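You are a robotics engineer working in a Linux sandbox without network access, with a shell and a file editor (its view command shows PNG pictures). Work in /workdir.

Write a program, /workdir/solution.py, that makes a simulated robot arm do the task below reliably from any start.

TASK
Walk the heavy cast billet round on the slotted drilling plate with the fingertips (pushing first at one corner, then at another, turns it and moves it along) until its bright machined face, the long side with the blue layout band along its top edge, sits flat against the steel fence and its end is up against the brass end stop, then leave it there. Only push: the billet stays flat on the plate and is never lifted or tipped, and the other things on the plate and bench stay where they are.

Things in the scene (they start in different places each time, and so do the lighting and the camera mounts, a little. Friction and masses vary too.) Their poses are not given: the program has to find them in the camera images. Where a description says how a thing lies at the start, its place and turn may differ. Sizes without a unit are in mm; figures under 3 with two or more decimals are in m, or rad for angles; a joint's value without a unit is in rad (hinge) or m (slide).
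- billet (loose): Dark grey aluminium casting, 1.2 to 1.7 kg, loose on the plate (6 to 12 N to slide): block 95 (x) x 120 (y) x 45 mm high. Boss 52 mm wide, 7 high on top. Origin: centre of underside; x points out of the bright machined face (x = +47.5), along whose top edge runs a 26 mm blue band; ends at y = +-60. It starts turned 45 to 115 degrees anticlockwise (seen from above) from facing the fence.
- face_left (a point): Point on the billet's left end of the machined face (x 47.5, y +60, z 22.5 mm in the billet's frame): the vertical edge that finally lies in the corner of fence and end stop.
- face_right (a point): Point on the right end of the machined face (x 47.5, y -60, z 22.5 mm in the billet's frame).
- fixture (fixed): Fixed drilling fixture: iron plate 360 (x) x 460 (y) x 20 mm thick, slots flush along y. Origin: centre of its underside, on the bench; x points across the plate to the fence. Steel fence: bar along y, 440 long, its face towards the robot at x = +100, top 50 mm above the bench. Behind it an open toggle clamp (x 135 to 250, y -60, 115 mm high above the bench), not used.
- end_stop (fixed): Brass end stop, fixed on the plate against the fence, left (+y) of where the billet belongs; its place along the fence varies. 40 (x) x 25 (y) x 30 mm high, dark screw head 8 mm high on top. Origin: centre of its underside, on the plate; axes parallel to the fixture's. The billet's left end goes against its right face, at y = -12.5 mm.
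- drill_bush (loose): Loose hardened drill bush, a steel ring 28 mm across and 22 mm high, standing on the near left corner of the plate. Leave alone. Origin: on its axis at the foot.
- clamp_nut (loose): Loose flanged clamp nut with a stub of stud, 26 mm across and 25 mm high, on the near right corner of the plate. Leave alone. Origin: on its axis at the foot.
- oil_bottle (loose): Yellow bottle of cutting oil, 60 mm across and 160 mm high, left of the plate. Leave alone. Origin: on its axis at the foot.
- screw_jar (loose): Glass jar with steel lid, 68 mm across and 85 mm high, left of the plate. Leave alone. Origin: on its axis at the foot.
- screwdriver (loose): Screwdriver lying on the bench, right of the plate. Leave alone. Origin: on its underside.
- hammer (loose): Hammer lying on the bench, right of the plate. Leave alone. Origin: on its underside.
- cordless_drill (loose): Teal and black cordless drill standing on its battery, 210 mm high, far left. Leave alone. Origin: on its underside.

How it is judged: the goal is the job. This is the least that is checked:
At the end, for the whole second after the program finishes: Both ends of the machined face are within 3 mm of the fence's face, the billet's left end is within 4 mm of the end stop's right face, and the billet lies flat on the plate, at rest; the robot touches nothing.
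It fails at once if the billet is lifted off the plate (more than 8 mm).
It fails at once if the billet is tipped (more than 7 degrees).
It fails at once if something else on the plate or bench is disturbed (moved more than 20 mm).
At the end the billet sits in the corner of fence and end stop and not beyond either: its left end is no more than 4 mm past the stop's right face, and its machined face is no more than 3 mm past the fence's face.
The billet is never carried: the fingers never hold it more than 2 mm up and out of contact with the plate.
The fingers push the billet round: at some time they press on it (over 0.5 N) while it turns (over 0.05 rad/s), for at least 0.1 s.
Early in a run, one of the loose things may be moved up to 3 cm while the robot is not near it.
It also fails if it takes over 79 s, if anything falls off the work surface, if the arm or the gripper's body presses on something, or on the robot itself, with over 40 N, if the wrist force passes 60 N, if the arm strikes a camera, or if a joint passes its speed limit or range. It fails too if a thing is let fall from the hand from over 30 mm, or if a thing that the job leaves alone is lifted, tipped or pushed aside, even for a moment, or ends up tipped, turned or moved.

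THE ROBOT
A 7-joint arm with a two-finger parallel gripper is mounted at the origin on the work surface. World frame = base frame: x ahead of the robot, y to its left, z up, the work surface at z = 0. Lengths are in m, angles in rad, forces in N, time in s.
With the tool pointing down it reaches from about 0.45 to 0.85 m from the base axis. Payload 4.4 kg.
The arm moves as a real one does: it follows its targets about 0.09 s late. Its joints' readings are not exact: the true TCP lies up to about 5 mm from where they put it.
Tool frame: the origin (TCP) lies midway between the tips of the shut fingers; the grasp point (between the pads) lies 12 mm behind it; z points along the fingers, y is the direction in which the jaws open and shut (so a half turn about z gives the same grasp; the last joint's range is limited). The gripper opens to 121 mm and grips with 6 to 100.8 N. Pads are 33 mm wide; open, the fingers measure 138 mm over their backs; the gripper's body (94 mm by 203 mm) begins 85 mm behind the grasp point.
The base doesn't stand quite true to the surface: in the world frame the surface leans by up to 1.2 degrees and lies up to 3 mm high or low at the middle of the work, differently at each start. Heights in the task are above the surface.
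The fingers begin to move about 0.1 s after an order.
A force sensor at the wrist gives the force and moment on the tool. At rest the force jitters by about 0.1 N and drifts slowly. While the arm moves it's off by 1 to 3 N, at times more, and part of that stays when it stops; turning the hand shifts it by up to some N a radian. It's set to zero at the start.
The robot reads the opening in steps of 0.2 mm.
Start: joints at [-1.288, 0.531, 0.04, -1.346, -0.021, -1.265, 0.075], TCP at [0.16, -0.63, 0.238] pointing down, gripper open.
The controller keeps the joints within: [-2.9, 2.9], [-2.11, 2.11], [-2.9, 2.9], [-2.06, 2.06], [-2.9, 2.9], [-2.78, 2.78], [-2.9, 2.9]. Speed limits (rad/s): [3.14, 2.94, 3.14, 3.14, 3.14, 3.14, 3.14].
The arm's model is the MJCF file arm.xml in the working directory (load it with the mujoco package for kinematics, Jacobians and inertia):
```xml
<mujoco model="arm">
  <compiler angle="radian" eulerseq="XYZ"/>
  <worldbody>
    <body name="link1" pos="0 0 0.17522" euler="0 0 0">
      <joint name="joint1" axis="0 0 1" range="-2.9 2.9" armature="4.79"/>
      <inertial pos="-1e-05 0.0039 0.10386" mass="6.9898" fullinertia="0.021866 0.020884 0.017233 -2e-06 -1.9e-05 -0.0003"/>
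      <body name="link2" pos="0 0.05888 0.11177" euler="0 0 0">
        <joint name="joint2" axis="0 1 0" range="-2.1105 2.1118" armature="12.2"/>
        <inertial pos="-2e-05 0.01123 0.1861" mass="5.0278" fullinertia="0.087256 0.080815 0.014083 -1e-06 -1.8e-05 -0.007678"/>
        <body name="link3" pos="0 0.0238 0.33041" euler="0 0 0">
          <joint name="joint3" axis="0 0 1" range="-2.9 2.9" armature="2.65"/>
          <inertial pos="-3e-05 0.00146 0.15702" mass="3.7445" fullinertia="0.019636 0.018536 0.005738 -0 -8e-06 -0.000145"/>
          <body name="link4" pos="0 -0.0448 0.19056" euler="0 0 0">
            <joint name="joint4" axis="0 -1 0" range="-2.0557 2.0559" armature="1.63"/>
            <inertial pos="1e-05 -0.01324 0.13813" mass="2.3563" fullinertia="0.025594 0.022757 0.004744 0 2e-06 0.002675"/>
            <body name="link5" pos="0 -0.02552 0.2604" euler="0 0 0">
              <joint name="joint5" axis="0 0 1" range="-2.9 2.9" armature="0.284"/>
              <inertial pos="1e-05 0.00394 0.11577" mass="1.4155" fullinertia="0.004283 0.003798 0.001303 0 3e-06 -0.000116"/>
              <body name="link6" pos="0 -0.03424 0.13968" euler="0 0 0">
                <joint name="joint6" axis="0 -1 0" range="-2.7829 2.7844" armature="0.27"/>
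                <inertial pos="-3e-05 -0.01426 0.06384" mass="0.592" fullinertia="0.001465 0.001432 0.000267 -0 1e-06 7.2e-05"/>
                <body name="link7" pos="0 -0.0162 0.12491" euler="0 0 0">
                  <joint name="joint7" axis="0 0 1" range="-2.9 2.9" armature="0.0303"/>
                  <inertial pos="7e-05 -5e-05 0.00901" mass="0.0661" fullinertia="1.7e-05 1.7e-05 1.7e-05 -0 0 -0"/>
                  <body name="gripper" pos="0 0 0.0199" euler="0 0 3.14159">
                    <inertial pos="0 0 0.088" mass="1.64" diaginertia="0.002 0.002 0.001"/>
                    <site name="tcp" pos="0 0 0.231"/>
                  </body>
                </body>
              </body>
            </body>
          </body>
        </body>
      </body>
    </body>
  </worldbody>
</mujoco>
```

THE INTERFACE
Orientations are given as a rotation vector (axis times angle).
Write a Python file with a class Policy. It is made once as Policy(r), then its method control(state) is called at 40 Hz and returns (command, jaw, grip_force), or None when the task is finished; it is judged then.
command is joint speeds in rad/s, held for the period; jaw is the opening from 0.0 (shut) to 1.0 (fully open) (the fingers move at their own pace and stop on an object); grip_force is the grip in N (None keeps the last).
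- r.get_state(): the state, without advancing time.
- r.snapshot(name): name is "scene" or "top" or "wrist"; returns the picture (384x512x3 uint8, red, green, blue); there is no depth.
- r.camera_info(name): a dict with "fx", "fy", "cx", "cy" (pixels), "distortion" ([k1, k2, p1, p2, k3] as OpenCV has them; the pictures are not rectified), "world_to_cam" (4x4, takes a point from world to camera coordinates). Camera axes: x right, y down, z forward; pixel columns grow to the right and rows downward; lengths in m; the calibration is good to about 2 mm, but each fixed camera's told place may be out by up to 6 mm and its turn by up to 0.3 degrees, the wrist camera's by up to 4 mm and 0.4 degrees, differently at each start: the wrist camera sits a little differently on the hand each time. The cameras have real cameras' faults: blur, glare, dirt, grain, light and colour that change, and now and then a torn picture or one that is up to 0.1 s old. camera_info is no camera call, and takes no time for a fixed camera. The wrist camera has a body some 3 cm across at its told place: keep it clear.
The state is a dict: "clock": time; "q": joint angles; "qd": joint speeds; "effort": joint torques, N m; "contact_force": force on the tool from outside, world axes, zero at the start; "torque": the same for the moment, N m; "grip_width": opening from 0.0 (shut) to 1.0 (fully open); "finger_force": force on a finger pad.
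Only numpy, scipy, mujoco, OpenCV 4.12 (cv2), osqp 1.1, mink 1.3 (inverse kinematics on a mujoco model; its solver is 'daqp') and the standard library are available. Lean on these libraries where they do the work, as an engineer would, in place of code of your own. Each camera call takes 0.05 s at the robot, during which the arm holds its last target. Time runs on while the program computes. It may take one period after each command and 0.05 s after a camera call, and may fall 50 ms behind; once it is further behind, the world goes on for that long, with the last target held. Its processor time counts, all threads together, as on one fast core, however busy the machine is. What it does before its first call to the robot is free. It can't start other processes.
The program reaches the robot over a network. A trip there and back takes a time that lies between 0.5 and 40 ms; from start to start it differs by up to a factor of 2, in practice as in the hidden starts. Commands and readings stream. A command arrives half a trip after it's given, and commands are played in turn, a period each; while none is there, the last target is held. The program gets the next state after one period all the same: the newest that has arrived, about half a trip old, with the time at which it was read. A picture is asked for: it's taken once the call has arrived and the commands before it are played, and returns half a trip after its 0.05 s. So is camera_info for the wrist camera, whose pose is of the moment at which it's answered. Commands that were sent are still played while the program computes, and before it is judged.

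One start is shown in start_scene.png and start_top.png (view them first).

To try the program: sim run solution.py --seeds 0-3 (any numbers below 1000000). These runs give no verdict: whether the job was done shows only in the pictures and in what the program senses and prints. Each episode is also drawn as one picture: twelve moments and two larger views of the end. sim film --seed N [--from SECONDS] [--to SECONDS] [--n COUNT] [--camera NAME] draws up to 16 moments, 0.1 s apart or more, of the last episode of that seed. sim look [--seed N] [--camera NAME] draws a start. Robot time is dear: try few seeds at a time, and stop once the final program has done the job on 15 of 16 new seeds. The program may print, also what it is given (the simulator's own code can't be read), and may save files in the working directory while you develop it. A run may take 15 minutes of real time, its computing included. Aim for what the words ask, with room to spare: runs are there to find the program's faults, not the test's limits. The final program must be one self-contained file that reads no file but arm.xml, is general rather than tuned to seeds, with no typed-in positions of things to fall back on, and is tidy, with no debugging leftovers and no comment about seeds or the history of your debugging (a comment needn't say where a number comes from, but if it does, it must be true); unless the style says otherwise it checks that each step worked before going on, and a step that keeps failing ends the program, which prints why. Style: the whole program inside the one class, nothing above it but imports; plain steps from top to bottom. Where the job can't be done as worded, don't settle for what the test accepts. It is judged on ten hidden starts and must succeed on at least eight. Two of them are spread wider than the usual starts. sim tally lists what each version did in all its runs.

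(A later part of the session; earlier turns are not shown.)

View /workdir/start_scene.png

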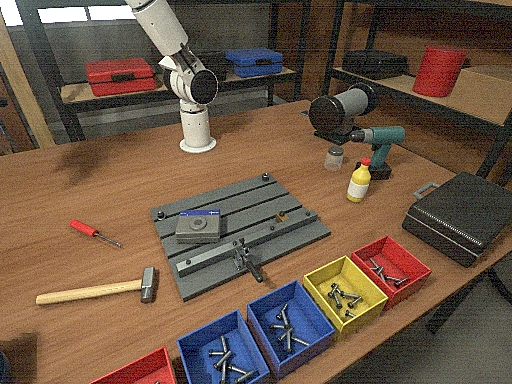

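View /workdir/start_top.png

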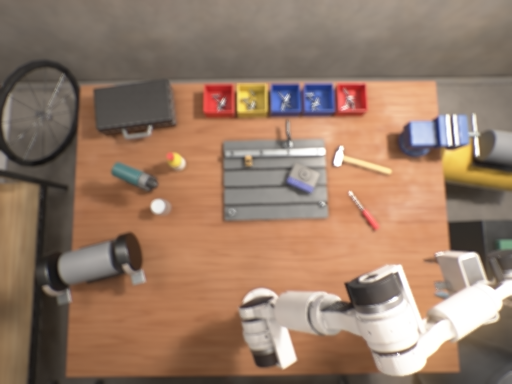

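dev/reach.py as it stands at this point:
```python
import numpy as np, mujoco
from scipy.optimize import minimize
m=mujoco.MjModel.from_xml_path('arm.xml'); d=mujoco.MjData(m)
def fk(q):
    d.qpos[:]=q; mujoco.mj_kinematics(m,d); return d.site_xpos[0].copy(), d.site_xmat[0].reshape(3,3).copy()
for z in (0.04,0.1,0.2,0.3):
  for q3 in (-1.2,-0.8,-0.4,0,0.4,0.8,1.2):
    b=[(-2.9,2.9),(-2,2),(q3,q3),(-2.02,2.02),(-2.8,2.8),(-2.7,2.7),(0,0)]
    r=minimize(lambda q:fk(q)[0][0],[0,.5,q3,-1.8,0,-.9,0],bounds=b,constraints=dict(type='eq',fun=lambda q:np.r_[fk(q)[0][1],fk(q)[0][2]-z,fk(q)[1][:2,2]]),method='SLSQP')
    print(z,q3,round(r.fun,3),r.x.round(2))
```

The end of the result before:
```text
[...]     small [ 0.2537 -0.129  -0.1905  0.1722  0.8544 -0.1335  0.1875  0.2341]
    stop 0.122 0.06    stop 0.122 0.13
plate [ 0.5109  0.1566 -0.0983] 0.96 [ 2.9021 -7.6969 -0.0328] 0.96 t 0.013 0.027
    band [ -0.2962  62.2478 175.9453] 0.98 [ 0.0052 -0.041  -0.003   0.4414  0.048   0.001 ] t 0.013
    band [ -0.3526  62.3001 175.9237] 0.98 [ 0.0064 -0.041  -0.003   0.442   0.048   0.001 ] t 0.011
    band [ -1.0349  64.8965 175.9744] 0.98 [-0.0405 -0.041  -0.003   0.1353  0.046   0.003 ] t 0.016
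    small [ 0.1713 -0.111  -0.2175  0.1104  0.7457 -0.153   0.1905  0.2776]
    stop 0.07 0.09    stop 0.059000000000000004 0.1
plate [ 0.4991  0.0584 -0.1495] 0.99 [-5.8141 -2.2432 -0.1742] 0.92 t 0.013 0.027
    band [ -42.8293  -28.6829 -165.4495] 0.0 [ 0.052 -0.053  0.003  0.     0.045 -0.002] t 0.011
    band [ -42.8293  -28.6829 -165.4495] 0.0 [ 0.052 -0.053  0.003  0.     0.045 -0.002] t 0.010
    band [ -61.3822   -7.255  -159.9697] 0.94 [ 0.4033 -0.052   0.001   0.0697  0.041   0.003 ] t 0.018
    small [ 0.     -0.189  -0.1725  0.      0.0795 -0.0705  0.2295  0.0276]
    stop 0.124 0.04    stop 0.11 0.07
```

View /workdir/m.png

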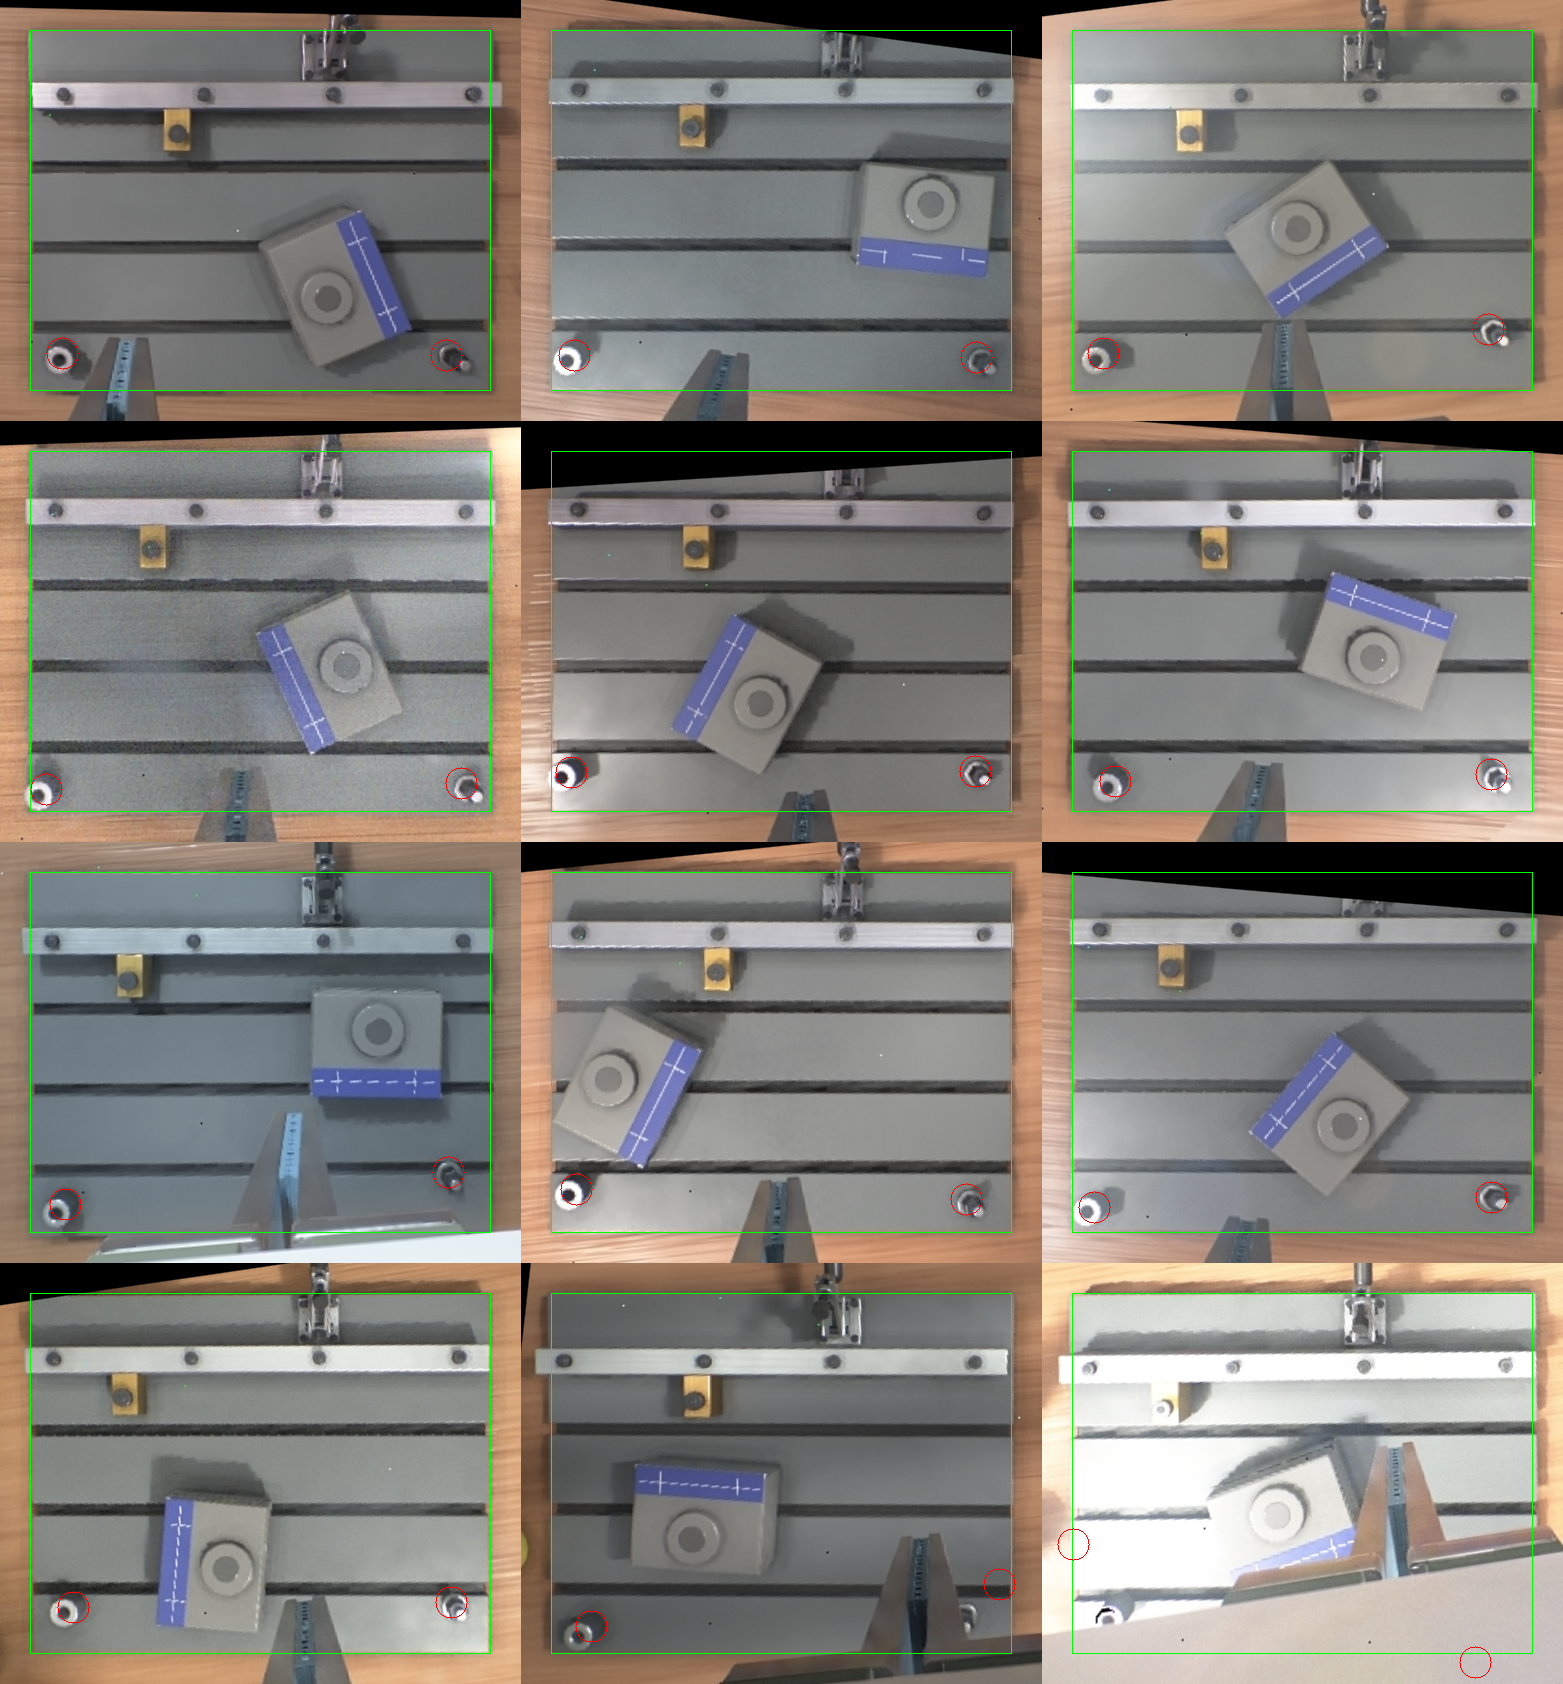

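```bash
cd /workdir; cat > dev/reach.py <<'EOF'
import numpy as np, mujoco
from scipy.optimize import minimize
np.set_printoptions(suppress=True,precision=2)
m=mujoco.MjModel.from_xml_path('arm.xml'); d=mujoco.MjData(m)
def fk(q):
    d.qpos[:]=q; mujoco.mj_kinematics(m,d); return d.site_xpos[0].copy(), d.site_xmat[0].reshape(3,3).copy()
for z in (0.04,):
  for q3 in (-0.8,-1.0,-1.2,-1.4,-1.6,-1.8):
    b=[(-2.9,2.9),(-2,2),(q3,q3),(-2.03,2.03),(-2.8,2.8),(-2.7,2.7),(0,0)]
    r=minimize(lambda q:fk(q)[0][0],[0.7,1,q3,-1.8,1,-.9,0],bounds=b,constraints=dict(type='eq',fun=lambda q:np.r_[fk(q)[0][1],fk(q)[0][2]-z,fk(q)[1][:2,2]]),method='SLSQP')
    R=fk(r.x)[1]; print(z,q3,round(r.fun,3),r.x,'elbow',d.xpos[4],'yaw',np.arctan2(R[1,0],R[0,0]).round(2))
for q3 in (-0.8,-1.2):
 for p in ([.42,0,.04],[.5,0,.04],[.6,0,.04],[.72,0,.04],[.6,.35,.04],[.6,-.35,.04],[.4,.3,.04],[.4,-.3,.04],[.72,.35,.1],[.45,0,.33],[.6,0,.33]):
    b=[(-2.9,2.9),(-2,2),(q3,q3),(-2.03,0),(-2.8,2.8),(-2.7,2.7),(0,0)]
    r=minimize(lambda q:np.sum(np.r_[fk(q)[0]-p,fk(q)[1][:2,2]]**2)*1e3,[0.7,1,q3,-1.8,1,-.9,0],bounds=b,method='SLSQP')
    R=fk(r.x)[1]; print(q3,p,round(r.fun,4),r.x,'elbow',d.xpos[4],'yaw',np.arctan2(R[1,0],R[0,0]).round(2))
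EOF
python dev/reach.py
```

```text
0.04 -0.8 0.404 [ 0.63  0.71 -0.8  -2.03  0.78 -0.73  0.  ] elbow [0.23 0.23 0.7 ] yaw -0.67
0.04 -1.0 0.391 [ 0.72  0.84 -1.   -2.03  0.98 -0.85  0.  ] elbow [0.24 0.28 0.66] yaw -0.87
0.04 -1.2 0.383 [ 0.77  1.01 -1.2  -2.03  1.16 -1.03  0.  ] elbow [0.26 0.34 0.6 ] yaw -1.04
0.04 -1.4 0.379 [ 0.77  1.21 -1.4  -2.03  1.31 -1.27  0.  ] elbow [0.29 0.38 0.51] yaw -1.19
0.04 -1.6 0.379 [ 0.73  1.43 -1.6  -2.03  1.43 -1.53  0.  ] elbow [0.33 0.4  0.41] yaw -1.3
0.04 -1.8 0.382 [ 0.64  1.63 -1.8  -2.03  1.52 -1.8   0.  ] elbow [0.36 0.39 0.3 ] yaw -1.39
-0.8 [0.42, 0, 0.04] 0.0 [ 0.62  0.73 -0.8  -1.99  0.78 -0.75  0.  ] elbow [0.24 0.23 0.7 ] yaw -0.66
-0.8 [0.5, 0, 0.04] 0.0 [ 0.56  0.83 -0.8  -1.79  0.77 -0.86  0.  ] elbow [0.28 0.24 0.66] yaw -0.61
-0.8 [0.6, 0, 0.04] 0.0 [ 0.48  0.95 -0.8  -1.52  0.76 -1.    0.  ] elbow [0.33 0.23 0.62] yaw -0.53
-0.8 [0.72, 0, 0.04] 0.0 [ 0.37  1.1  -0.8  -1.14  0.76 -1.18  0.  ] elbow [0.4  0.21 0.55] yaw -0.41
-0.8 [0.6, 0.35, 0.04] 0.0 [ 0.93  1.07 -0.8  -1.23  0.76 -1.14  0.  ] elbow [0.22 0.38 0.57] yaw 0.09
-0.8 [0.6, -0.35, 0.04] 0.0 [-0.13  1.07 -0.8  -1.23  0.76 -1.14  0.  ] elbow [ 0.44 -0.01  0.57] yaw -0.96
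-0.8 [0.4, 0.3, 0.04] 0.0 [ 1.2   0.83 -0.8  -1.79  0.77 -0.86  0.  ] elbow [0.08 0.36 0.66] yaw 0.04
-0.8 [0.4, -0.3, 0.04] 0.0 [-0.08  0.83 -0.8  -1.79  0.77 -0.86  0.  ] elbow [0.37 0.02 0.66] yaw -1.25
-0.8 [0.72, 0.35, 0.1] 0.0 [ 0.72  1.16 -0.8  -0.77  0.73 -1.41  0.  ] elbow [0.32 0.34 0.52] yaw 0.19
-0.8 [0.45, 0, 0.33] 0.0 [ 0.69  0.33 -0.8  -1.57  0.24 -1.34  0.  ] elbow [0.07 0.13 0.79] yaw -0.14
-0.8 [0.6, 0, 0.33] 0.0 [ 0.46  0.64 -0.8  -1.17  0.44 -1.5   0.  ] elbow [0.23 0.17 0.72] yaw -0.26
-1.2 [0.42, 0, 0.04] 0.0 [ 0.74  1.04 -1.2  -1.94  1.16 -1.08  0.  ] elbow [0.27 0.34 0.58] yaw -1.0
-1.2 [0.5, 0, 0.04] 0.0 [ 0.67  1.12 -1.2  -1.74  1.15 -1.17  0.  ] elbow [0.31 0.33 0.55] yaw -0.89
-1.2 [0.6, 0, 0.04] 0.0 [ 0.57  1.2  -1.2  -1.47  1.15 -1.27  0.  ] elbow [0.36 0.31 0.51] yaw -0.76
-1.2 [0.72, 0, 0.04] 0.0 [ 0.43  1.3  -1.2  -1.09  1.15 -1.38  0.  ] elbow [0.42 0.27 0.47] yaw -0.57
-1.2 [0.6, 0.35, 0.04] 0.0 [ 0.99  1.28 -1.2  -1.18  1.15 -1.36  0.  ] elbow [0.21 0.44 0.48] yaw -0.08
-1.2 [0.6, -0.35, 0.04] 0.0 [-0.06  1.28 -1.2  -1.18  1.15 -1.36  0.  ] elbow [0.49 0.04 0.48] yaw -1.14
-1.2 [0.4, 0.3, 0.04] 0.0 [ 1.31  1.12 -1.2  -1.74  1.15 -1.17  0.  ] elbow [0.05 0.45 0.55] yaw -0.25
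-1.2 [0.4, -0.3, 0.04] 0.0 [ 0.03  1.12 -1.2  -1.74  1.15 -1.17  0.  ] elbow [0.45 0.08 0.55] yaw -1.54
-1.2 [0.72, 0.35, 0.1] 0.0 [ 0.74  1.3  -1.2  -0.73  1.12 -1.54  0.  ] elbow [0.32 0.38 0.47] yaw 0.07
-1.2 [0.45, 0, 0.33] 0.0 [ 0.83  0.55 -1.2  -1.52  0.52 -1.42  0.  ] elbow [0.11 0.22 0.75] yaw -0.4
-1.2 [0.6, 0, 0.33] 0.0 [ 0.53  0.83 -1.2  -1.12  0.76 -1.62  0.  ] elbow [0.27 0.24 0.67] yaw -0.46
```

```bash
cd /workdir; cat > solution.py <<'EOF'
import cv2
import mink
import mujoco
import numpy as np
from scipy.ndimage import map_coordinates
from scipy.spatial.transform import Rotation


class Policy:
    """Walks the billet round with corner pushes, then seats it against fence and end stop by feel.

    A pose is (x, y, yaw). The billet, the obstacles and the plan are kept in the fixture's frame,
    the hand in the world's. The hand points down and pushes with the narrow sides of its fingers.
    The steps are generators that yield one command per period; run() lists them in order.
    """

    PERIOD = 0.025
    TIME_LIMIT = 76.0

    # Sizes of the things, as half sides where there are two; heights are above the bench.
    PLATE, PLATE_Z = (0.180, 0.230), 0.020
    FENCE_X, STOP_Z, STOP_HALF_WIDTH = 0.100, 0.050, 0.0125
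    BILLET, BILLET_Z = (0.0475, 0.060), 0.065
    BAND, BAND_X = (0.013, 0.060), 0.0345
    BOSS_Z, BOSS_FROM_BAND = 0.072, 0.0485
    FINGER, BODY, JAW_SPAN = (0.0165, 0.0085), (0.047, 0.1015), 0.121

    # The hand's heights, and its gaps and forces when pushing.
    SURVEY_Z, TRAVEL_Z, PUSH_Z = 0.33, 0.135, 0.040
    STANDOFF, CORNER_INSET, SPREAD = 0.014, 0.014, 0.050
    TOUCH_FORCE, SEAT_FORCE, JAM_FORCE = 3.0, 22.0, 30.0
    PUSH_SPEED = 0.09
    ELBOW = -1.0  # Joint 3; swung out like this, the arm reaches the plate's near edge.
    UPRIGHT_REACH = 0.40  # Nearer to the base than this, the hand has to lean.

    # The planner's grid of billet poses.
    CELL = np.array([0.010, 0.010, np.pi / 18])
    GRID_START = np.array([-0.160, -0.210, 0.0])
    GRID_SHAPE = (23, 43, 36)

    def __init__(self, r):
        cv2.setNumThreads(1)
        self.robot = r
        model = mujoco.MjModel.from_xml_path("arm.xml")
        self.arm = mink.Configuration(model)
        self.hand_task = mink.FrameTask("tcp", "site", position_cost=1.0, orientation_cost=0.5)
        self.elbow_task = mink.PostureTask(model, cost=[0, 0, 0.01, 0, 0, 0, 0], gain=0.05)
        self.elbow_task.set_target(np.array([0, 0, self.ELBOW, 0, 0, 0, 0]))
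        self.limits = [mink.ConfigurationLimit(model, min_distance_from_limits=0.02),
                       mink.VelocityLimit(model, {f"joint{i}": 2.7 for i in range(1, 8)})]
        self.open_view = np.full((384, 512), 255, np.uint8)
        self.wrist_view = self.open_view.copy()
        self.wrist_view[262:] = 0
        self.list_pushes()

        self.state = r.get_state()
        self.arm.update(np.array(self.state["q"], float))
        tcp = self.arm.get_transform_frame_to_world("tcp", "site").as_matrix()
        self.hand, self.height = np.array([*tcp[:2, 3], np.arctan2(tcp[1, 0], tcp[0, 0])]), tcp[2, 3]
        self.jaw = 0.0
        self.force_zero = np.zeros(3)
        self.steps = self.run()

    def control(self, state):
        self.state = state
        return next(self.steps, None)

    # ------------------------------------------------------------------ the job

    def run(self):
        try:
            yield from self.survey()
            yield from self.look()
            self.plan()
            misses = 0
            while not self.is_seated():
                if misses == 4:
                    raise RuntimeError("the pushes keep failing")
                if self.state["clock"] > self.TIME_LIMIT - 6:
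                    raise RuntimeError("no time is left for another push")
                step = self.seat if self.is_lined_up(self.billet) else self.walk
                misses = 0 if (yield from step()) else misses + 1
            print("Done: the billet sits against the fence and the end stop.")
        except RuntimeError as why:
            print(f"Stopped: {why}.")
        yield from self.move(self.hand, max(self.height, self.TRAVEL_Z))

    def survey(self):
        """Finds the plate from the top camera, then measures it and what is on it from above."""
        for _ in range(5):
            top = self.photograph("top")
            rough, match = self.find_plate(top)
            if match > 0.7:
                break
        else:
            raise RuntimeError("the top camera does not show the plate")
        self.bottle = self.find_bottle(top, rough)
        yield from self.move(self.compose(rough, [-0.035, 0, 0]), self.SURVEY_Z)
        for _ in range(5):
            yield from self.wait(0.3)
            shot = self.photograph("wrist")
            self.fixture, match = self.fit_plate(shot, self.fit_plate(shot, rough, 0.004)[0], 0.002)
            self.stop_y = self.find_stop([(top, rough), (shot, self.fixture)])
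            self.loose = [self.find_loose_part(shot, side) for side in (1, -1)]
            band = self.find_band(shot, self.fixture, (0.20, 0.26), 0.002)
            if match > 0.8 and all(found is not None for found in (self.stop_y, band, *self.loose)):
                self.billet, self.boss_votes = self.relative(self.fixture, band), 0.0
                return
        raise RuntimeError("the wrist camera does not show the plate, end stop, billet, bush and nut")

    def look(self):
        """Brings the billet into view of the wrist camera and measures it."""
        for attempt in range(4):
            x, y, _ = self.compose(self.fixture, self.billet)
            viewpoint = self.compose([x, y, self.hand[2] if attempt == 0 else self.fixture[2]], [-0.085, 0, 0])
            yield from self.move(viewpoint, self.TRAVEL_Z + 0.04 * attempt)
            if (yield from self.measure()):
                return
        raise RuntimeError("the wrist camera does not show the billet")

    def measure(self):
        """Updates the billet's pose once two pictures in a row agree on it."""
        yield from self.wait(0.25)
        last = None
        for _ in range(4):
            shot = self.photograph("wrist")
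            pose = self.find_billet(shot)
            if pose is not None and last is not None and self.distance(pose, last) < 0.0015:
                self.billet = self.face_forward(shot, pose)
                return True
            last = pose
        return False

    def walk(self):
        """Makes the plan's next push. Returns whether the billet went as expected."""
        push, amount = self.choose_push()
        if not (yield from self.reach(push, amount * push["turn"])):
            return False
        start = self.hand
        steps = np.linspace(0, amount, 60)
        path = self.compose(start, self.hand_motion(push, steps))
        length = np.linalg.norm(np.diff(path[:, :2], axis=0), axis=1).sum()
        free = yield from self.follow(path, length / self.PUSH_SPEED + 0.25)
        self.billet = expected = self.compose(self.billet, self.billet_motion(push, amount))
        yield from self.withdraw()
        return free and self.distance(self.billet, expected) < 0.04

    def seat(self):
        return False

    def is_seated(self):
        return False

    def is_lined_up(self, pose):
        return False

    def reach(self, push, turn):
        """Sets the fingers down behind the billet and advances them until they touch it."""
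        self.jaw = push["spread"] / self.JAW_SPAN
        planned = self.billet
        yield from self.move(self.start_pose(push, turn), self.TRAVEL_Z)
        if self.ahead > 0:
            yield from self.measure()
            if self.distance(self.billet, planned) > 0.015:
                return False
        else:
            yield from self.wait(0.2)
        self.force_zero = np.array(self.state["contact_force"])
        start = self.start_pose(push, turn)
        yield from self.move(start, self.BILLET_Z + 0.012)
        if (yield from self.move(start, self.PUSH_Z, speed=0.06, guarded=True)):
            yield from self.wait(0.1)
            self.force_zero = np.array(self.state["contact_force"])
            for _ in range(int((self.STANDOFF + 0.018) / 0.03 / self.PERIOD)):
                if self.force()[0] > self.TOUCH_FORCE:
                    return True
                yield self.nudge(0.03, 0)
        yield from self.withdraw()
        return False

    def start_pose(self, push, turn):
        """The hand's pose before a push: camera first if the last joint allows, else half turned."""
        x, y, yaw = self.compose(self.compose(self.fixture, self.billet),
                                 self.compose(push["hand"], [-self.STANDOFF, 0, 0]))
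        neutral = np.arctan2(y, x) + 0.7 * self.ELBOW
        middle = self.wrap(yaw + turn / 2 - neutral)
        self.ahead = 1 if abs(middle) + abs(turn) / 2 < 2.6 else -1
        if self.ahead < 0:
            middle = self.wrap(middle + np.pi)
        return np.array([x, y, neutral + middle - turn / 2])

    def withdraw(self):
        """Backs the fingers off, rises and looks at the result."""
        back = self.compose(self.hand, [-0.007 * self.ahead, 0, 0])
        yield from self.move(back, self.height)
        yield from self.move(back, self.TRAVEL_Z - 0.01)
        yield from self.look()

    # ------------------------------------------------------------------ moving the arm

    def command(self, hand, height):
        """The joint speeds that bring the hand to this pose in one period."""
        self.hand, self.height = np.array(hand, float), height
        radius = np.hypot(*hand[:2])
        lean = max(0.0, self.UPRIGHT_REACH - radius) / 0.37 * np.array([-hand[1], hand[0], 0]) / radius
        turn = Rotation.from_rotvec(lean) * Rotation.from_euler("xz", [np.pi, hand[2]])
        self.hand_task.set_target(mink.SE3.from_rotation_and_translation(
            mink.SO3.from_matrix(turn.as_matrix()), np.array([*hand[:2], height])))
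        speeds = mink.solve_ik(self.arm, [self.hand_task, self.elbow_task], self.PERIOD, "daqp",
                               damping=1e-6, limits=self.limits)
        self.arm.integrate_inplace(speeds, self.PERIOD)
        return speeds, self.jaw, 40.0

    def wait(self, seconds):
        for _ in range(round(seconds / self.PERIOD)):
            yield self.command(self.hand, self.height)

    def nudge(self, forward, sideways):
        """One period at the given speeds, along the push and to its left."""
        step = self.ahead * self.PERIOD * np.array([forward, sideways, 0])
        return self.command(self.compose(self.hand, step), self.height)

    def force(self):
        """What the fingers exert: along the push, to its left, and upwards."""
        x, y, z = self.force_zero - self.state["contact_force"]
        return np.array([*self.ahead * self.compose([0, 0, -self.hand[2]], [x, y, 0])[:2], z])

    def move(self, hand, height, speed=0.35, guarded=False):
        """A smooth straight move. A guarded one stops, returning False, if the fingertips land on something."""
        start = np.array([*self.hand, self.height])
        change = np.array([*hand, height]) - start
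        length = np.linalg.norm(change[[0, 1, 3]])
        count = int(max(length / speed, np.sqrt(length * 3.0), abs(change[2]) / 1.6, 0.1) / self.PERIOD)
        for u in np.arange(1, count + 1) / count:
            if guarded and self.force()[2] < -6:
                return False
            pose = start + change * u * u * (3 - 2 * u)
            yield self.command(pose[:3], pose[3])
        return True

    def follow(self, path, seconds):
        """Pushes along a path of hand poses. Stops, returning False, if the billet jams."""
        time = np.arange(self.PERIOD, seconds, self.PERIOD)
        progress = np.cumsum(np.minimum(np.minimum(time, seconds - time), 0.25))
        for u in progress / progress[-1]:
            if np.linalg.norm(self.force()) > self.JAM_FORCE:
                return False
            yield self.command([np.interp(u, np.linspace(0, 1, len(path)), axis) for axis in path.T], self.height)
        yield from self.wait(0.1)
        return True

    # ------------------------------------------------------------------ planning the walk

    def make_push(self, face, side=0, slant=0.0):
        """A push that heads face quarter turns from the billet's x axis.

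        With side +-1 the shut fingers push at the left or right corner, and the billet pivots on the
        corner diagonally opposite. With side 0 the parted fingers slide it straight, at the given slant.
        """
        depth, width = self.BILLET[::-1] if face % 2 else self.BILLET
        heading = np.array([0, 0, face * np.pi / 2])
        return {"hand": self.compose(heading, [-depth - self.FINGER[0], side * (width - self.CORNER_INSET), 0]),
                "pivot": self.compose(heading, [depth, -side * width, 0])[:2],
                "turn": -side * self.CELL[2],
                "slide": self.compose(heading + [0, 0, slant], [0 if side else self.CELL[0], 0, 0])[:2],
                "spread": 0.0 if side else self.SPREAD,
                "steps": np.arange(1, 11 if side else 17)}

    def billet_motion(self, push, steps):
        """The billet's pose after so many steps of a push, seen from where it began."""
        steps = np.asarray(steps, float)[..., None]
        return self.compose([*push["pivot"], 0] + steps * [*push["slide"], push["turn"]], [*-push["pivot"], 0])

    def hand_motion(self, push, steps):
        hand = push["hand"] + [0, 0, 0 if self.ahead > 0 else np.pi]
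        return self.relative(hand, self.compose(self.billet_motion(push, steps), hand))

    def list_pushes(self):
        """Tabulates the grid cell that each push leads to from each cell."""
        self.pushes = [self.make_push(face, side) for face in range(4) for side in (1, -1)]
        self.pushes += [self.make_push(face, 0, slant) for face in range(4) for slant in (0, 0.25, -0.25)]
        self.grid = np.indices(self.GRID_SHAPE).reshape(3, -1).T * self.CELL + self.GRID_START
        for push in self.pushes:
            ends = self.compose(self.grid, self.billet_motion(push, push["steps"])[:, None])
            cells = np.rint((ends - self.GRID_START) / self.CELL).astype(int)
            push["leads_to"] = np.ravel_multi_index(tuple(np.moveaxis(cells, -1, 0)), self.GRID_SHAPE,
                                                    mode=("clip", "clip", "wrap"))

    def plan(self):
        pass

    # ------------------------------------------------------------------ seeing

    def photograph(self, camera):
        """A picture, with a fourth channel that is zero where the gripper hides the scene, and its calibration."""
        picture = self.robot.snapshot(camera)
        view = self.open_view.copy()
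        if camera == "wrist":
            view[262:] = 0
            for side in (-1, 1):
                gap = side * self.state["grip_width"]
                outline = [(240 + 84 * gap + edge * 19, 200) for edge in (-1, 1)]
                outline += [(234 + 122 * gap + edge * 38, 262) for edge in (1, -1)]
                cv2.fillConvexPoly(view, np.int32(outline), 0)
        return np.dstack([picture, view]), self.robot.camera_info(camera)

    def overhead(self, shot, frame, z, half, res):
        """Redraws the level z around a pose as seen from straight above: colours, seen or not, x, y."""
        picture, info = shot
        nx, ny = (round(h / res) for h in half)
        c, s = np.cos(frame[2]) * res, np.sin(frame[2]) * res
        x0, y0, _ = self.compose(frame, [-nx * res, -ny * res, 0])
        to_ray = np.asarray(info["world_to_cam"])[:3] @ [[c, -s, x0], [s, c, y0], [0, 0, z], [0, 0, 1]]
        lens = np.array([[info["fx"], 0, info["cx"]], [0, info["fy"], info["cy"]], [0, 0, 1]])
        u, v = cv2.initUndistortRectifyMap(lens, np.asarray(info["distortion"], float), np.eye(3),
                                           np.linalg.inv(to_ray), (2 * nx + 1, 2 * ny + 1), cv2.CV_32FC1)
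        view = cv2.remap(picture, u, v, cv2.INTER_LINEAR)
        seen = cv2.erode(np.uint8(view[..., 3] == 255), np.ones((7, 7)))
        x, y = np.meshgrid(np.arange(-nx, nx + 1) * res, np.arange(-ny, ny + 1) * res)
        return np.float32(view[..., :3]), seen, x, y

    @staticmethod
    def warmth(rgb):
        return (rgb[..., 0] - rgb[..., 2]) / (rgb[..., 0] + rgb[..., 2] + 20)

    @staticmethod
    def blueness(rgb):
        return (rgb[..., 2] - rgb[..., 1] - np.abs(rgb[..., 1] - rgb[..., 0]) / 2) / (rgb[..., 2] + 20)

    @staticmethod
    def yellowness(rgb):
        return (rgb[..., :2].min(axis=-1) - rgb[..., 2]) / (rgb[..., 0] + 20)

    def fit_rectangle(self, shot, colour, pose, z, half, rim, res):
        """Refines the pose of a rectangle that stands out in a colour. Returns it and how well it matches."""
        rgb, seen, x, y = self.overhead(shot, pose, z, np.add(half, rim), res)
        model = np.clip((half[0] - np.abs(x)) / res + 0.5, 0, 1) * np.clip((half[1] - np.abs(y)) / res + 0.5, 0, 1)
        until = (cv2.TERM_CRITERIA_COUNT | cv2.TERM_CRITERIA_EPS, 25, 1e-5)
        try:
            match, warp = cv2.findTransformECC(np.float32(model), colour(rgb), np.eye(2, 3, dtype=np.float32),
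                                               cv2.MOTION_EUCLIDEAN, until, seen, 5)
        except cv2.error:
            return pose, 0.0
        centre = np.array(x.shape[::-1]) // 2
        shift = (warp @ [*centre, 1] - centre) * res
        return self.compose(pose, [*shift, np.arctan2(warp[1, 0], warp[0, 0])]), match

    def find_plate(self, shot):
        """Searches the bench in front of the robot for the grey plate on the warm wood."""
        res = 0.008
        model = np.pad(np.zeros([round(h / res - 0.5) * 2 + 1 for h in self.PLATE[::-1]], np.float32), 5,
                       constant_values=1)
        finds = []
        for yaw in np.radians(np.arange(-35, 36, 5)):
            frame = [0.6, 0, yaw]
            rgb, _, x, y = self.overhead(shot, frame, self.PLATE_Z, (0.45, 0.55), res)
            scores = cv2.matchTemplate(np.clip(self.warmth(rgb), -0.05, 0.3), model, cv2.TM_CCOEFF_NORMED)
            _, score, _, corner = cv2.minMaxLoc(scores)
            centre = tuple(np.add(corner[::-1], np.array(model.shape) // 2))
            finds.append((score, self.compose(frame, [x[centre], y[centre], 0])))
        return self.fit_plate(shot, max(finds, key=lambda find: find[0])[1], 0.004)

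    def fit_plate(self, shot, pose, res):
        def greyness(rgb):
            warmth = cv2.GaussianBlur(self.warmth(rgb), (0, 0), 1)
            rows, columns = np.array(warmth.shape) // 4
            return -np.clip(warmth - np.median(warmth[rows:-rows, columns:-columns]), 0.03, 0.18)

        return self.fit_rectangle(shot, greyness, pose, self.PLATE_Z, self.PLATE, 0.03, res)

    def find_stop(self, views):
        """The y of the end stop's right face, from the brass in front of the fence in (shot, fixture) views."""
        flanked = np.r_[np.full(12, -1 / 24), np.full(25, 1 / 25), np.full(12, -1 / 24)]
        score = 0
        for shot, fixture in views:
            strip = self.compose(fixture, [self.FENCE_X - 0.02, 0, 0])
            rgb, _, _, y = self.overhead(shot, strip, self.STOP_Z, (0.016, 0.21), 0.001)
            score = score + np.convolve(self.yellowness(rgb).mean(axis=1), flanked, "valid") / len(views)
        return y[24 + score.argmax(), 0] - self.STOP_HALF_WIDTH if score.max() > 0.03 else None

    def find_bottle(self, shot, fixture):
        """The oil bottle's place, if it stands near enough to the plate for the gripper's body to meet it."""
        beside = np.array([0, self.PLATE[1] + 0.11, 0])
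        rgb, _, x, y = self.overhead(shot, self.compose(fixture, beside), 0.10, (0.28, 0.11), 0.004)
        yellow = cv2.GaussianBlur(self.yellowness(rgb), (0, 0), 2)
        yellow -= np.median(yellow)
        if yellow.max() < 0.12:
            return None
        blob = yellow > 0.6 * yellow.max()
        return beside[:2] + [np.median(x[blob]), np.median(y[blob])]

    def roundness(self, shot, frame, z, half, radii, res):
        """How clearly each point is ringed by edges, between two radii: score, x, y."""
        rgb, seen, x, y = self.overhead(shot, frame, z, half, res)
        grey = cv2.GaussianBlur(np.log(rgb.mean(axis=2) + 20), (0, 0), 0.8)
        slope = cv2.Sobel(grey, cv2.CV_32F, 1, 0) + 1j * cv2.Sobel(grey, cv2.CV_32F, 0, 1)
        edges = seen * slope ** 2 / (np.abs(slope) ** 2 + 0.15 ** 2)
        span = np.arange(-round(radii[1] / res), round(radii[1] / res) + 1) * res
        offset = span + 1j * span[:, None]
        ring = np.exp(2j * np.angle(offset)) * (np.abs(offset) >= radii[0]) * (np.abs(offset) <= radii[1])
        ring /= np.abs(ring).sum()
        return sum(cv2.filter2D(np.float32(part(edges)), -1, np.float32(part(ring)), borderType=cv2.BORDER_CONSTANT)
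                   for part in (np.real, np.imag)), x, y

    def find_loose_part(self, shot, side):
        """The place of the bush (side +1) or the nut (side -1) on its near corner of the plate."""
        corner = np.array([0.05 - self.PLATE[0], side * (self.PLATE[1] - 0.05), 0])
        score, x, y = self.roundness(shot, self.compose(self.fixture, corner), 0.033, (0.065, 0.065),
                                     (0.004, 0.016), 0.0015)
        best = np.argmax(score * (np.abs(x) < 0.048) * (np.abs(y) < 0.048))
        return corner[:2] + [x.flat[best], y.flat[best]] if score.flat[best] > 0.15 else None

    def find_band(self, shot, frame, half, res):
        """The rough world pose of the blue band, up to a half turn."""
        rgb, seen, x, y = self.overhead(shot, frame, self.BILLET_Z, half, res)
        blue = cv2.blur(self.blueness(rgb) * seen, (round(0.007 / res) | 1,) * 2)
        if blue.max() < 0.06:
            return None
        _, labels, stats, _ = cv2.connectedComponentsWithStats(np.uint8(blue > 0.5 * blue.max()))
        blob = labels == 1 + np.argmax(stats[1:, cv2.CC_STAT_AREA])
        points = np.c_[x[blob], y[blob]]
        if len(points) * res ** 2 < self.BAND[0] * self.BAND[1]:
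            return None
        across = np.linalg.eigh(np.cov(points.T))[1][:, 0]
        return self.compose(frame, [*points.mean(axis=0), np.arctan2(across[1], across[0])])

    def find_billet(self, shot):
        """The billet's pose from its band, taking the half turn nearer to the expected pose."""
        expected = self.compose(self.fixture, self.billet)
        band = self.find_band(shot, expected, (0.14, 0.14), 0.002)
        if band is None:
            return None
        band[2] = expected[2] + self.wrap(2 * (band[2] - expected[2])) / 2
        band, match = self.fit_rectangle(shot, self.blueness, band, self.BILLET_Z, self.BAND, 0.012, 0.001)
        _, seen, _, _ = self.overhead(shot, band, self.BILLET_Z, self.BAND, 0.001)
        if match < 0.85 or seen.mean() < 0.8:
            return None
        return self.relative(self.fixture, self.compose(band, [-self.BAND_X, 0, 0]))

    def face_forward(self, shot, pose):
        """Turns the pose half round the band if the pictures so far put the boss on the band's other side."""
        band = self.compose(self.compose(self.fixture, pose), [self.BAND_X, 0, 0])
        score, x, y = self.roundness(shot, band, self.BOSS_Z, (0.085, 0.04), (0.010, 0.030), 0.001)
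        behind, before = (score[np.hypot(x + side * self.BOSS_FROM_BAND, y) < 0.005].max() for side in (1, -1))
        self.boss_votes += behind - before
        if self.boss_votes < 0:
            self.boss_votes, pose = -self.boss_votes, self.compose(pose, [2 * self.BAND_X, 0, np.pi])
        return np.array([*pose[:2], self.wrap(pose[2])])

    # ------------------------------------------------------------------ plane geometry

    @staticmethod
    def wrap(angle):
        return (angle + np.pi) % (2 * np.pi) - np.pi

    @staticmethod
    def compose(frame, pose):
        """A pose given in a frame, seen from outside that frame."""
        (x, y, a), (u, v, b) = (np.moveaxis(np.asarray(p, float), -1, 0) for p in (frame, pose))
        c, s = np.cos(a), np.sin(a)
        return np.stack([x + c * u - s * v, y + s * u + c * v, a + b], axis=-1)

    def relative(self, frame, pose):
        """A pose seen from a frame."""
        return self.compose(np.multiply(frame, [0, 0, -1]), pose - np.multiply(frame, [1, 1, 0]))

    def distance(self, a, b):
        """About how far the billet's corners move between two poses."""
        return np.hypot(*(a - b)[:2]) + np.hypot(*self.BILLET) * abs(self.wrap(a[2] - b[2]))
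EOF
cat > dev/hook.py <<'EOF'


import pickle, time
Base = Policy
class Logged(Base):
    def __init__(self, r):
        self.log=[]; self.shots=[]; self.ahead=1; self.tag=''
        np.set_printoptions(precision=1,suppress=True)
        super().__init__(r)
    def say(self,*a): print('%5.1f'%self.state['clock'],*a)
    def mm(self,p): return np.array([p[0]*1e3,p[1]*1e3,np.degrees(self.wrap(p[2]))])
    def control(self, st):
        try: c=super().control(st)
        except Exception:
            import traceback; print(traceback.format_exc()); c=None
        self.log.append((st['clock'],*self.hand,self.height,*self.force(),*st['q'],*self.arm.q,*st['contact_force'],*st['torque']))
        if c is None:
            name='data/r_%d_%d.pkl'%(time.time(),abs(self.log[5][8])*1e7%1000); print(name)
            pickle.dump(dict(log=np.array(self.log),shots=self.shots,fixture=getattr(self,'fixture',None)),open(name,'wb'))
        return c
    def photograph(self,c):
        s=super().photograph(c); self.shots.append((self.state['clock'],c,s,getattr(self,'billet',None))); return s
    def survey(self):
        yield from super().survey()
        self.say('fixture',self.mm(self.fixture),'stop %.0f'%(self.stop_y*1e3),'loose',np.ravel(self.loose)*1e3,'bottle',None if self.bottle is None else self.bottle*1e3)
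    def measure(self):
        old=self.billet; n=len(self.shots); ok=yield from super().measure()
        self.say('  see',ok,len(self.shots)-n,self.mm(self.billet),'vs expected',self.mm(self.relative(old,self.billet)),'yaw %.0f votes %.1f'%(np.degrees(self.hand[2]),self.boss_votes)); return ok
    def reach(self,push,*a,**k):
        ok=yield from super().reach(push,*a,**k)
        h=self.relative(self.compose(self.compose(self.fixture,self.billet),push['hand']),self.hand)
        self.say('  reach',ok,'ahead',self.ahead,'touch at %.1f'%(h[0]*1e3)); return ok
    def follow(self,*a):
        n=len(self.log); ok=yield from super().follow(*a); F=np.array(self.log[n:])[:,5:8]
        self.say('  follow',ok,'F median',np.median(F,0),'max %.1f'%np.linalg.norm(F,axis=1).max()); return ok
Policy = Logged
EOF
cat > dev/exp1.py <<'EOF'
class Policy(Logged):
    def run(self):
        yield from self.survey(); yield from self.look()
        # try each kind of pivot; choose the variant that keeps the billet nearest the middle
        for kind in (0,1,0,1,2,2):
            best=None
            for p in self.pushes:
                face=round(self.wrap(p['hand'][2])/(np.pi/2))%2
                if (kind<2 and (p['turn']==0 or face!=kind)) or (kind==2 and (p['turn']!=0 or abs(np.prod(p['slide']))<1e-7)): continue
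                n=5
                path=self.compose(self.billet,self.billet_motion(p,np.arange(n+1)))
                h=self.compose(path,p['hand'])
                if h[:,0].max()>0.02 or path[:,0].max()>0.0: continue
                c=np.hypot(*(path[-1,:2]-[-0.05,-0.02])*[1.5,1])
                if best is None or c<best[0]: best=c,p
            if best is None: continue
            p=best[1]; self.say('push',self.mm(p['hand']),p['turn'],p['slide']*1e3)
            self.choose_push=lambda: (p,5)
            yield from self.walk()
EOF
cat solution.py dev/hook.py dev/exp1.py > dev/run.py; sim run dev/run.py --seeds 6
```

```text
seed 6: ran (32.92 s)
  peaks (forces smoothed over 0.04 s; joint_speed as a share of its limit): {'wrist_N': 4.0, 'joint_speed': 0.85}
  printed:
      2.4 fixture [569.3 -10.4  -2.1] stop 88 loose [-160.  216. -154. -204.] bottle [ 44. 372.]
      3.5   see True 2 [-33.2 -63.  114.8] vs expected [  34.     1.7 -179.6] yaw -2 votes 0.3
      3.5 push [-64.  46.   0.] -0.17453292519943295 [0. 0.]
      8.2   see True 2 [-35.7 -49.1 108.5] vs expected [13.7 -3.6 -6.3] yaw -67 votes 0.7
      8.2   reach False ahead -1 touch at 134.5
      8.2 push [-64.  46.   0.] -0.17453292519943295 [0. 0.]
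     10.8   reach True ahead -1 touch at 1.8
     12.7   follow True F median [ 1.3  1.6 -0.7] max 4.3
     14.2   see True 2 [-47.1 -19.6  52.6] vs expected [ -9.9 -32.7  -5.9] yaw -124 votes 1.1
     14.2 push [-33.5  76.5 -90. ] 0.17453292519943295 [0. 0.]
     15.5   see True 2 [-48.3 -20.4  52.1] vs expected [-1.3  0.5 -0.5] yaw -40 votes 1.4
     17.3   reach True ahead 1 touch at 3.2
     19.1   follow True F median [ 1.6 -0.2 -0.4] max 5.1
     20.3   see True 2 [-33.8 -42.   93.1] vs expected [38.8  5.3 -9. ] yaw 10 votes 1.9
     20.3 push [-64.   0.   0.] 0.0 [9.7 2.5]
     21.6   see True 2 [-30.7 -41.6  93.5] vs expected [ 0.3 -3.1  0.4] yaw 91 votes 2.3
     23.4   reach True ahead 1 touch at 4.0
     24.3   follow True F median [ 2.3  0.4 -0.1] max 4.7
     25.4   see True 2 [-46.6  11.1  93.5] vs expected [5.1 0.3 0. ] yaw 91 votes 2.8
     25.4 push [  64.   -0. -180.] 0.0 [-9.7  2.5]
     27.7   see True 2 [-50.4  12.1  93.4] vs expected [ 1.2  3.7 -0.1] yaw -89 votes 3.2
     29.5   reach True ahead 1 touch at 4.0
     30.4   follow True F median [ 2.8 -0.9 -0.6] max 4.4
     31.5   see True 2 [-59.8 -41.   93. ] vs expected [-4.   0.2 -0.4] yaw -89 votes 3.6
    data/r_1799217759_654.pkl
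seed 6 drawn, picture: /workdir/pics/film_14_6.png
1 run
```

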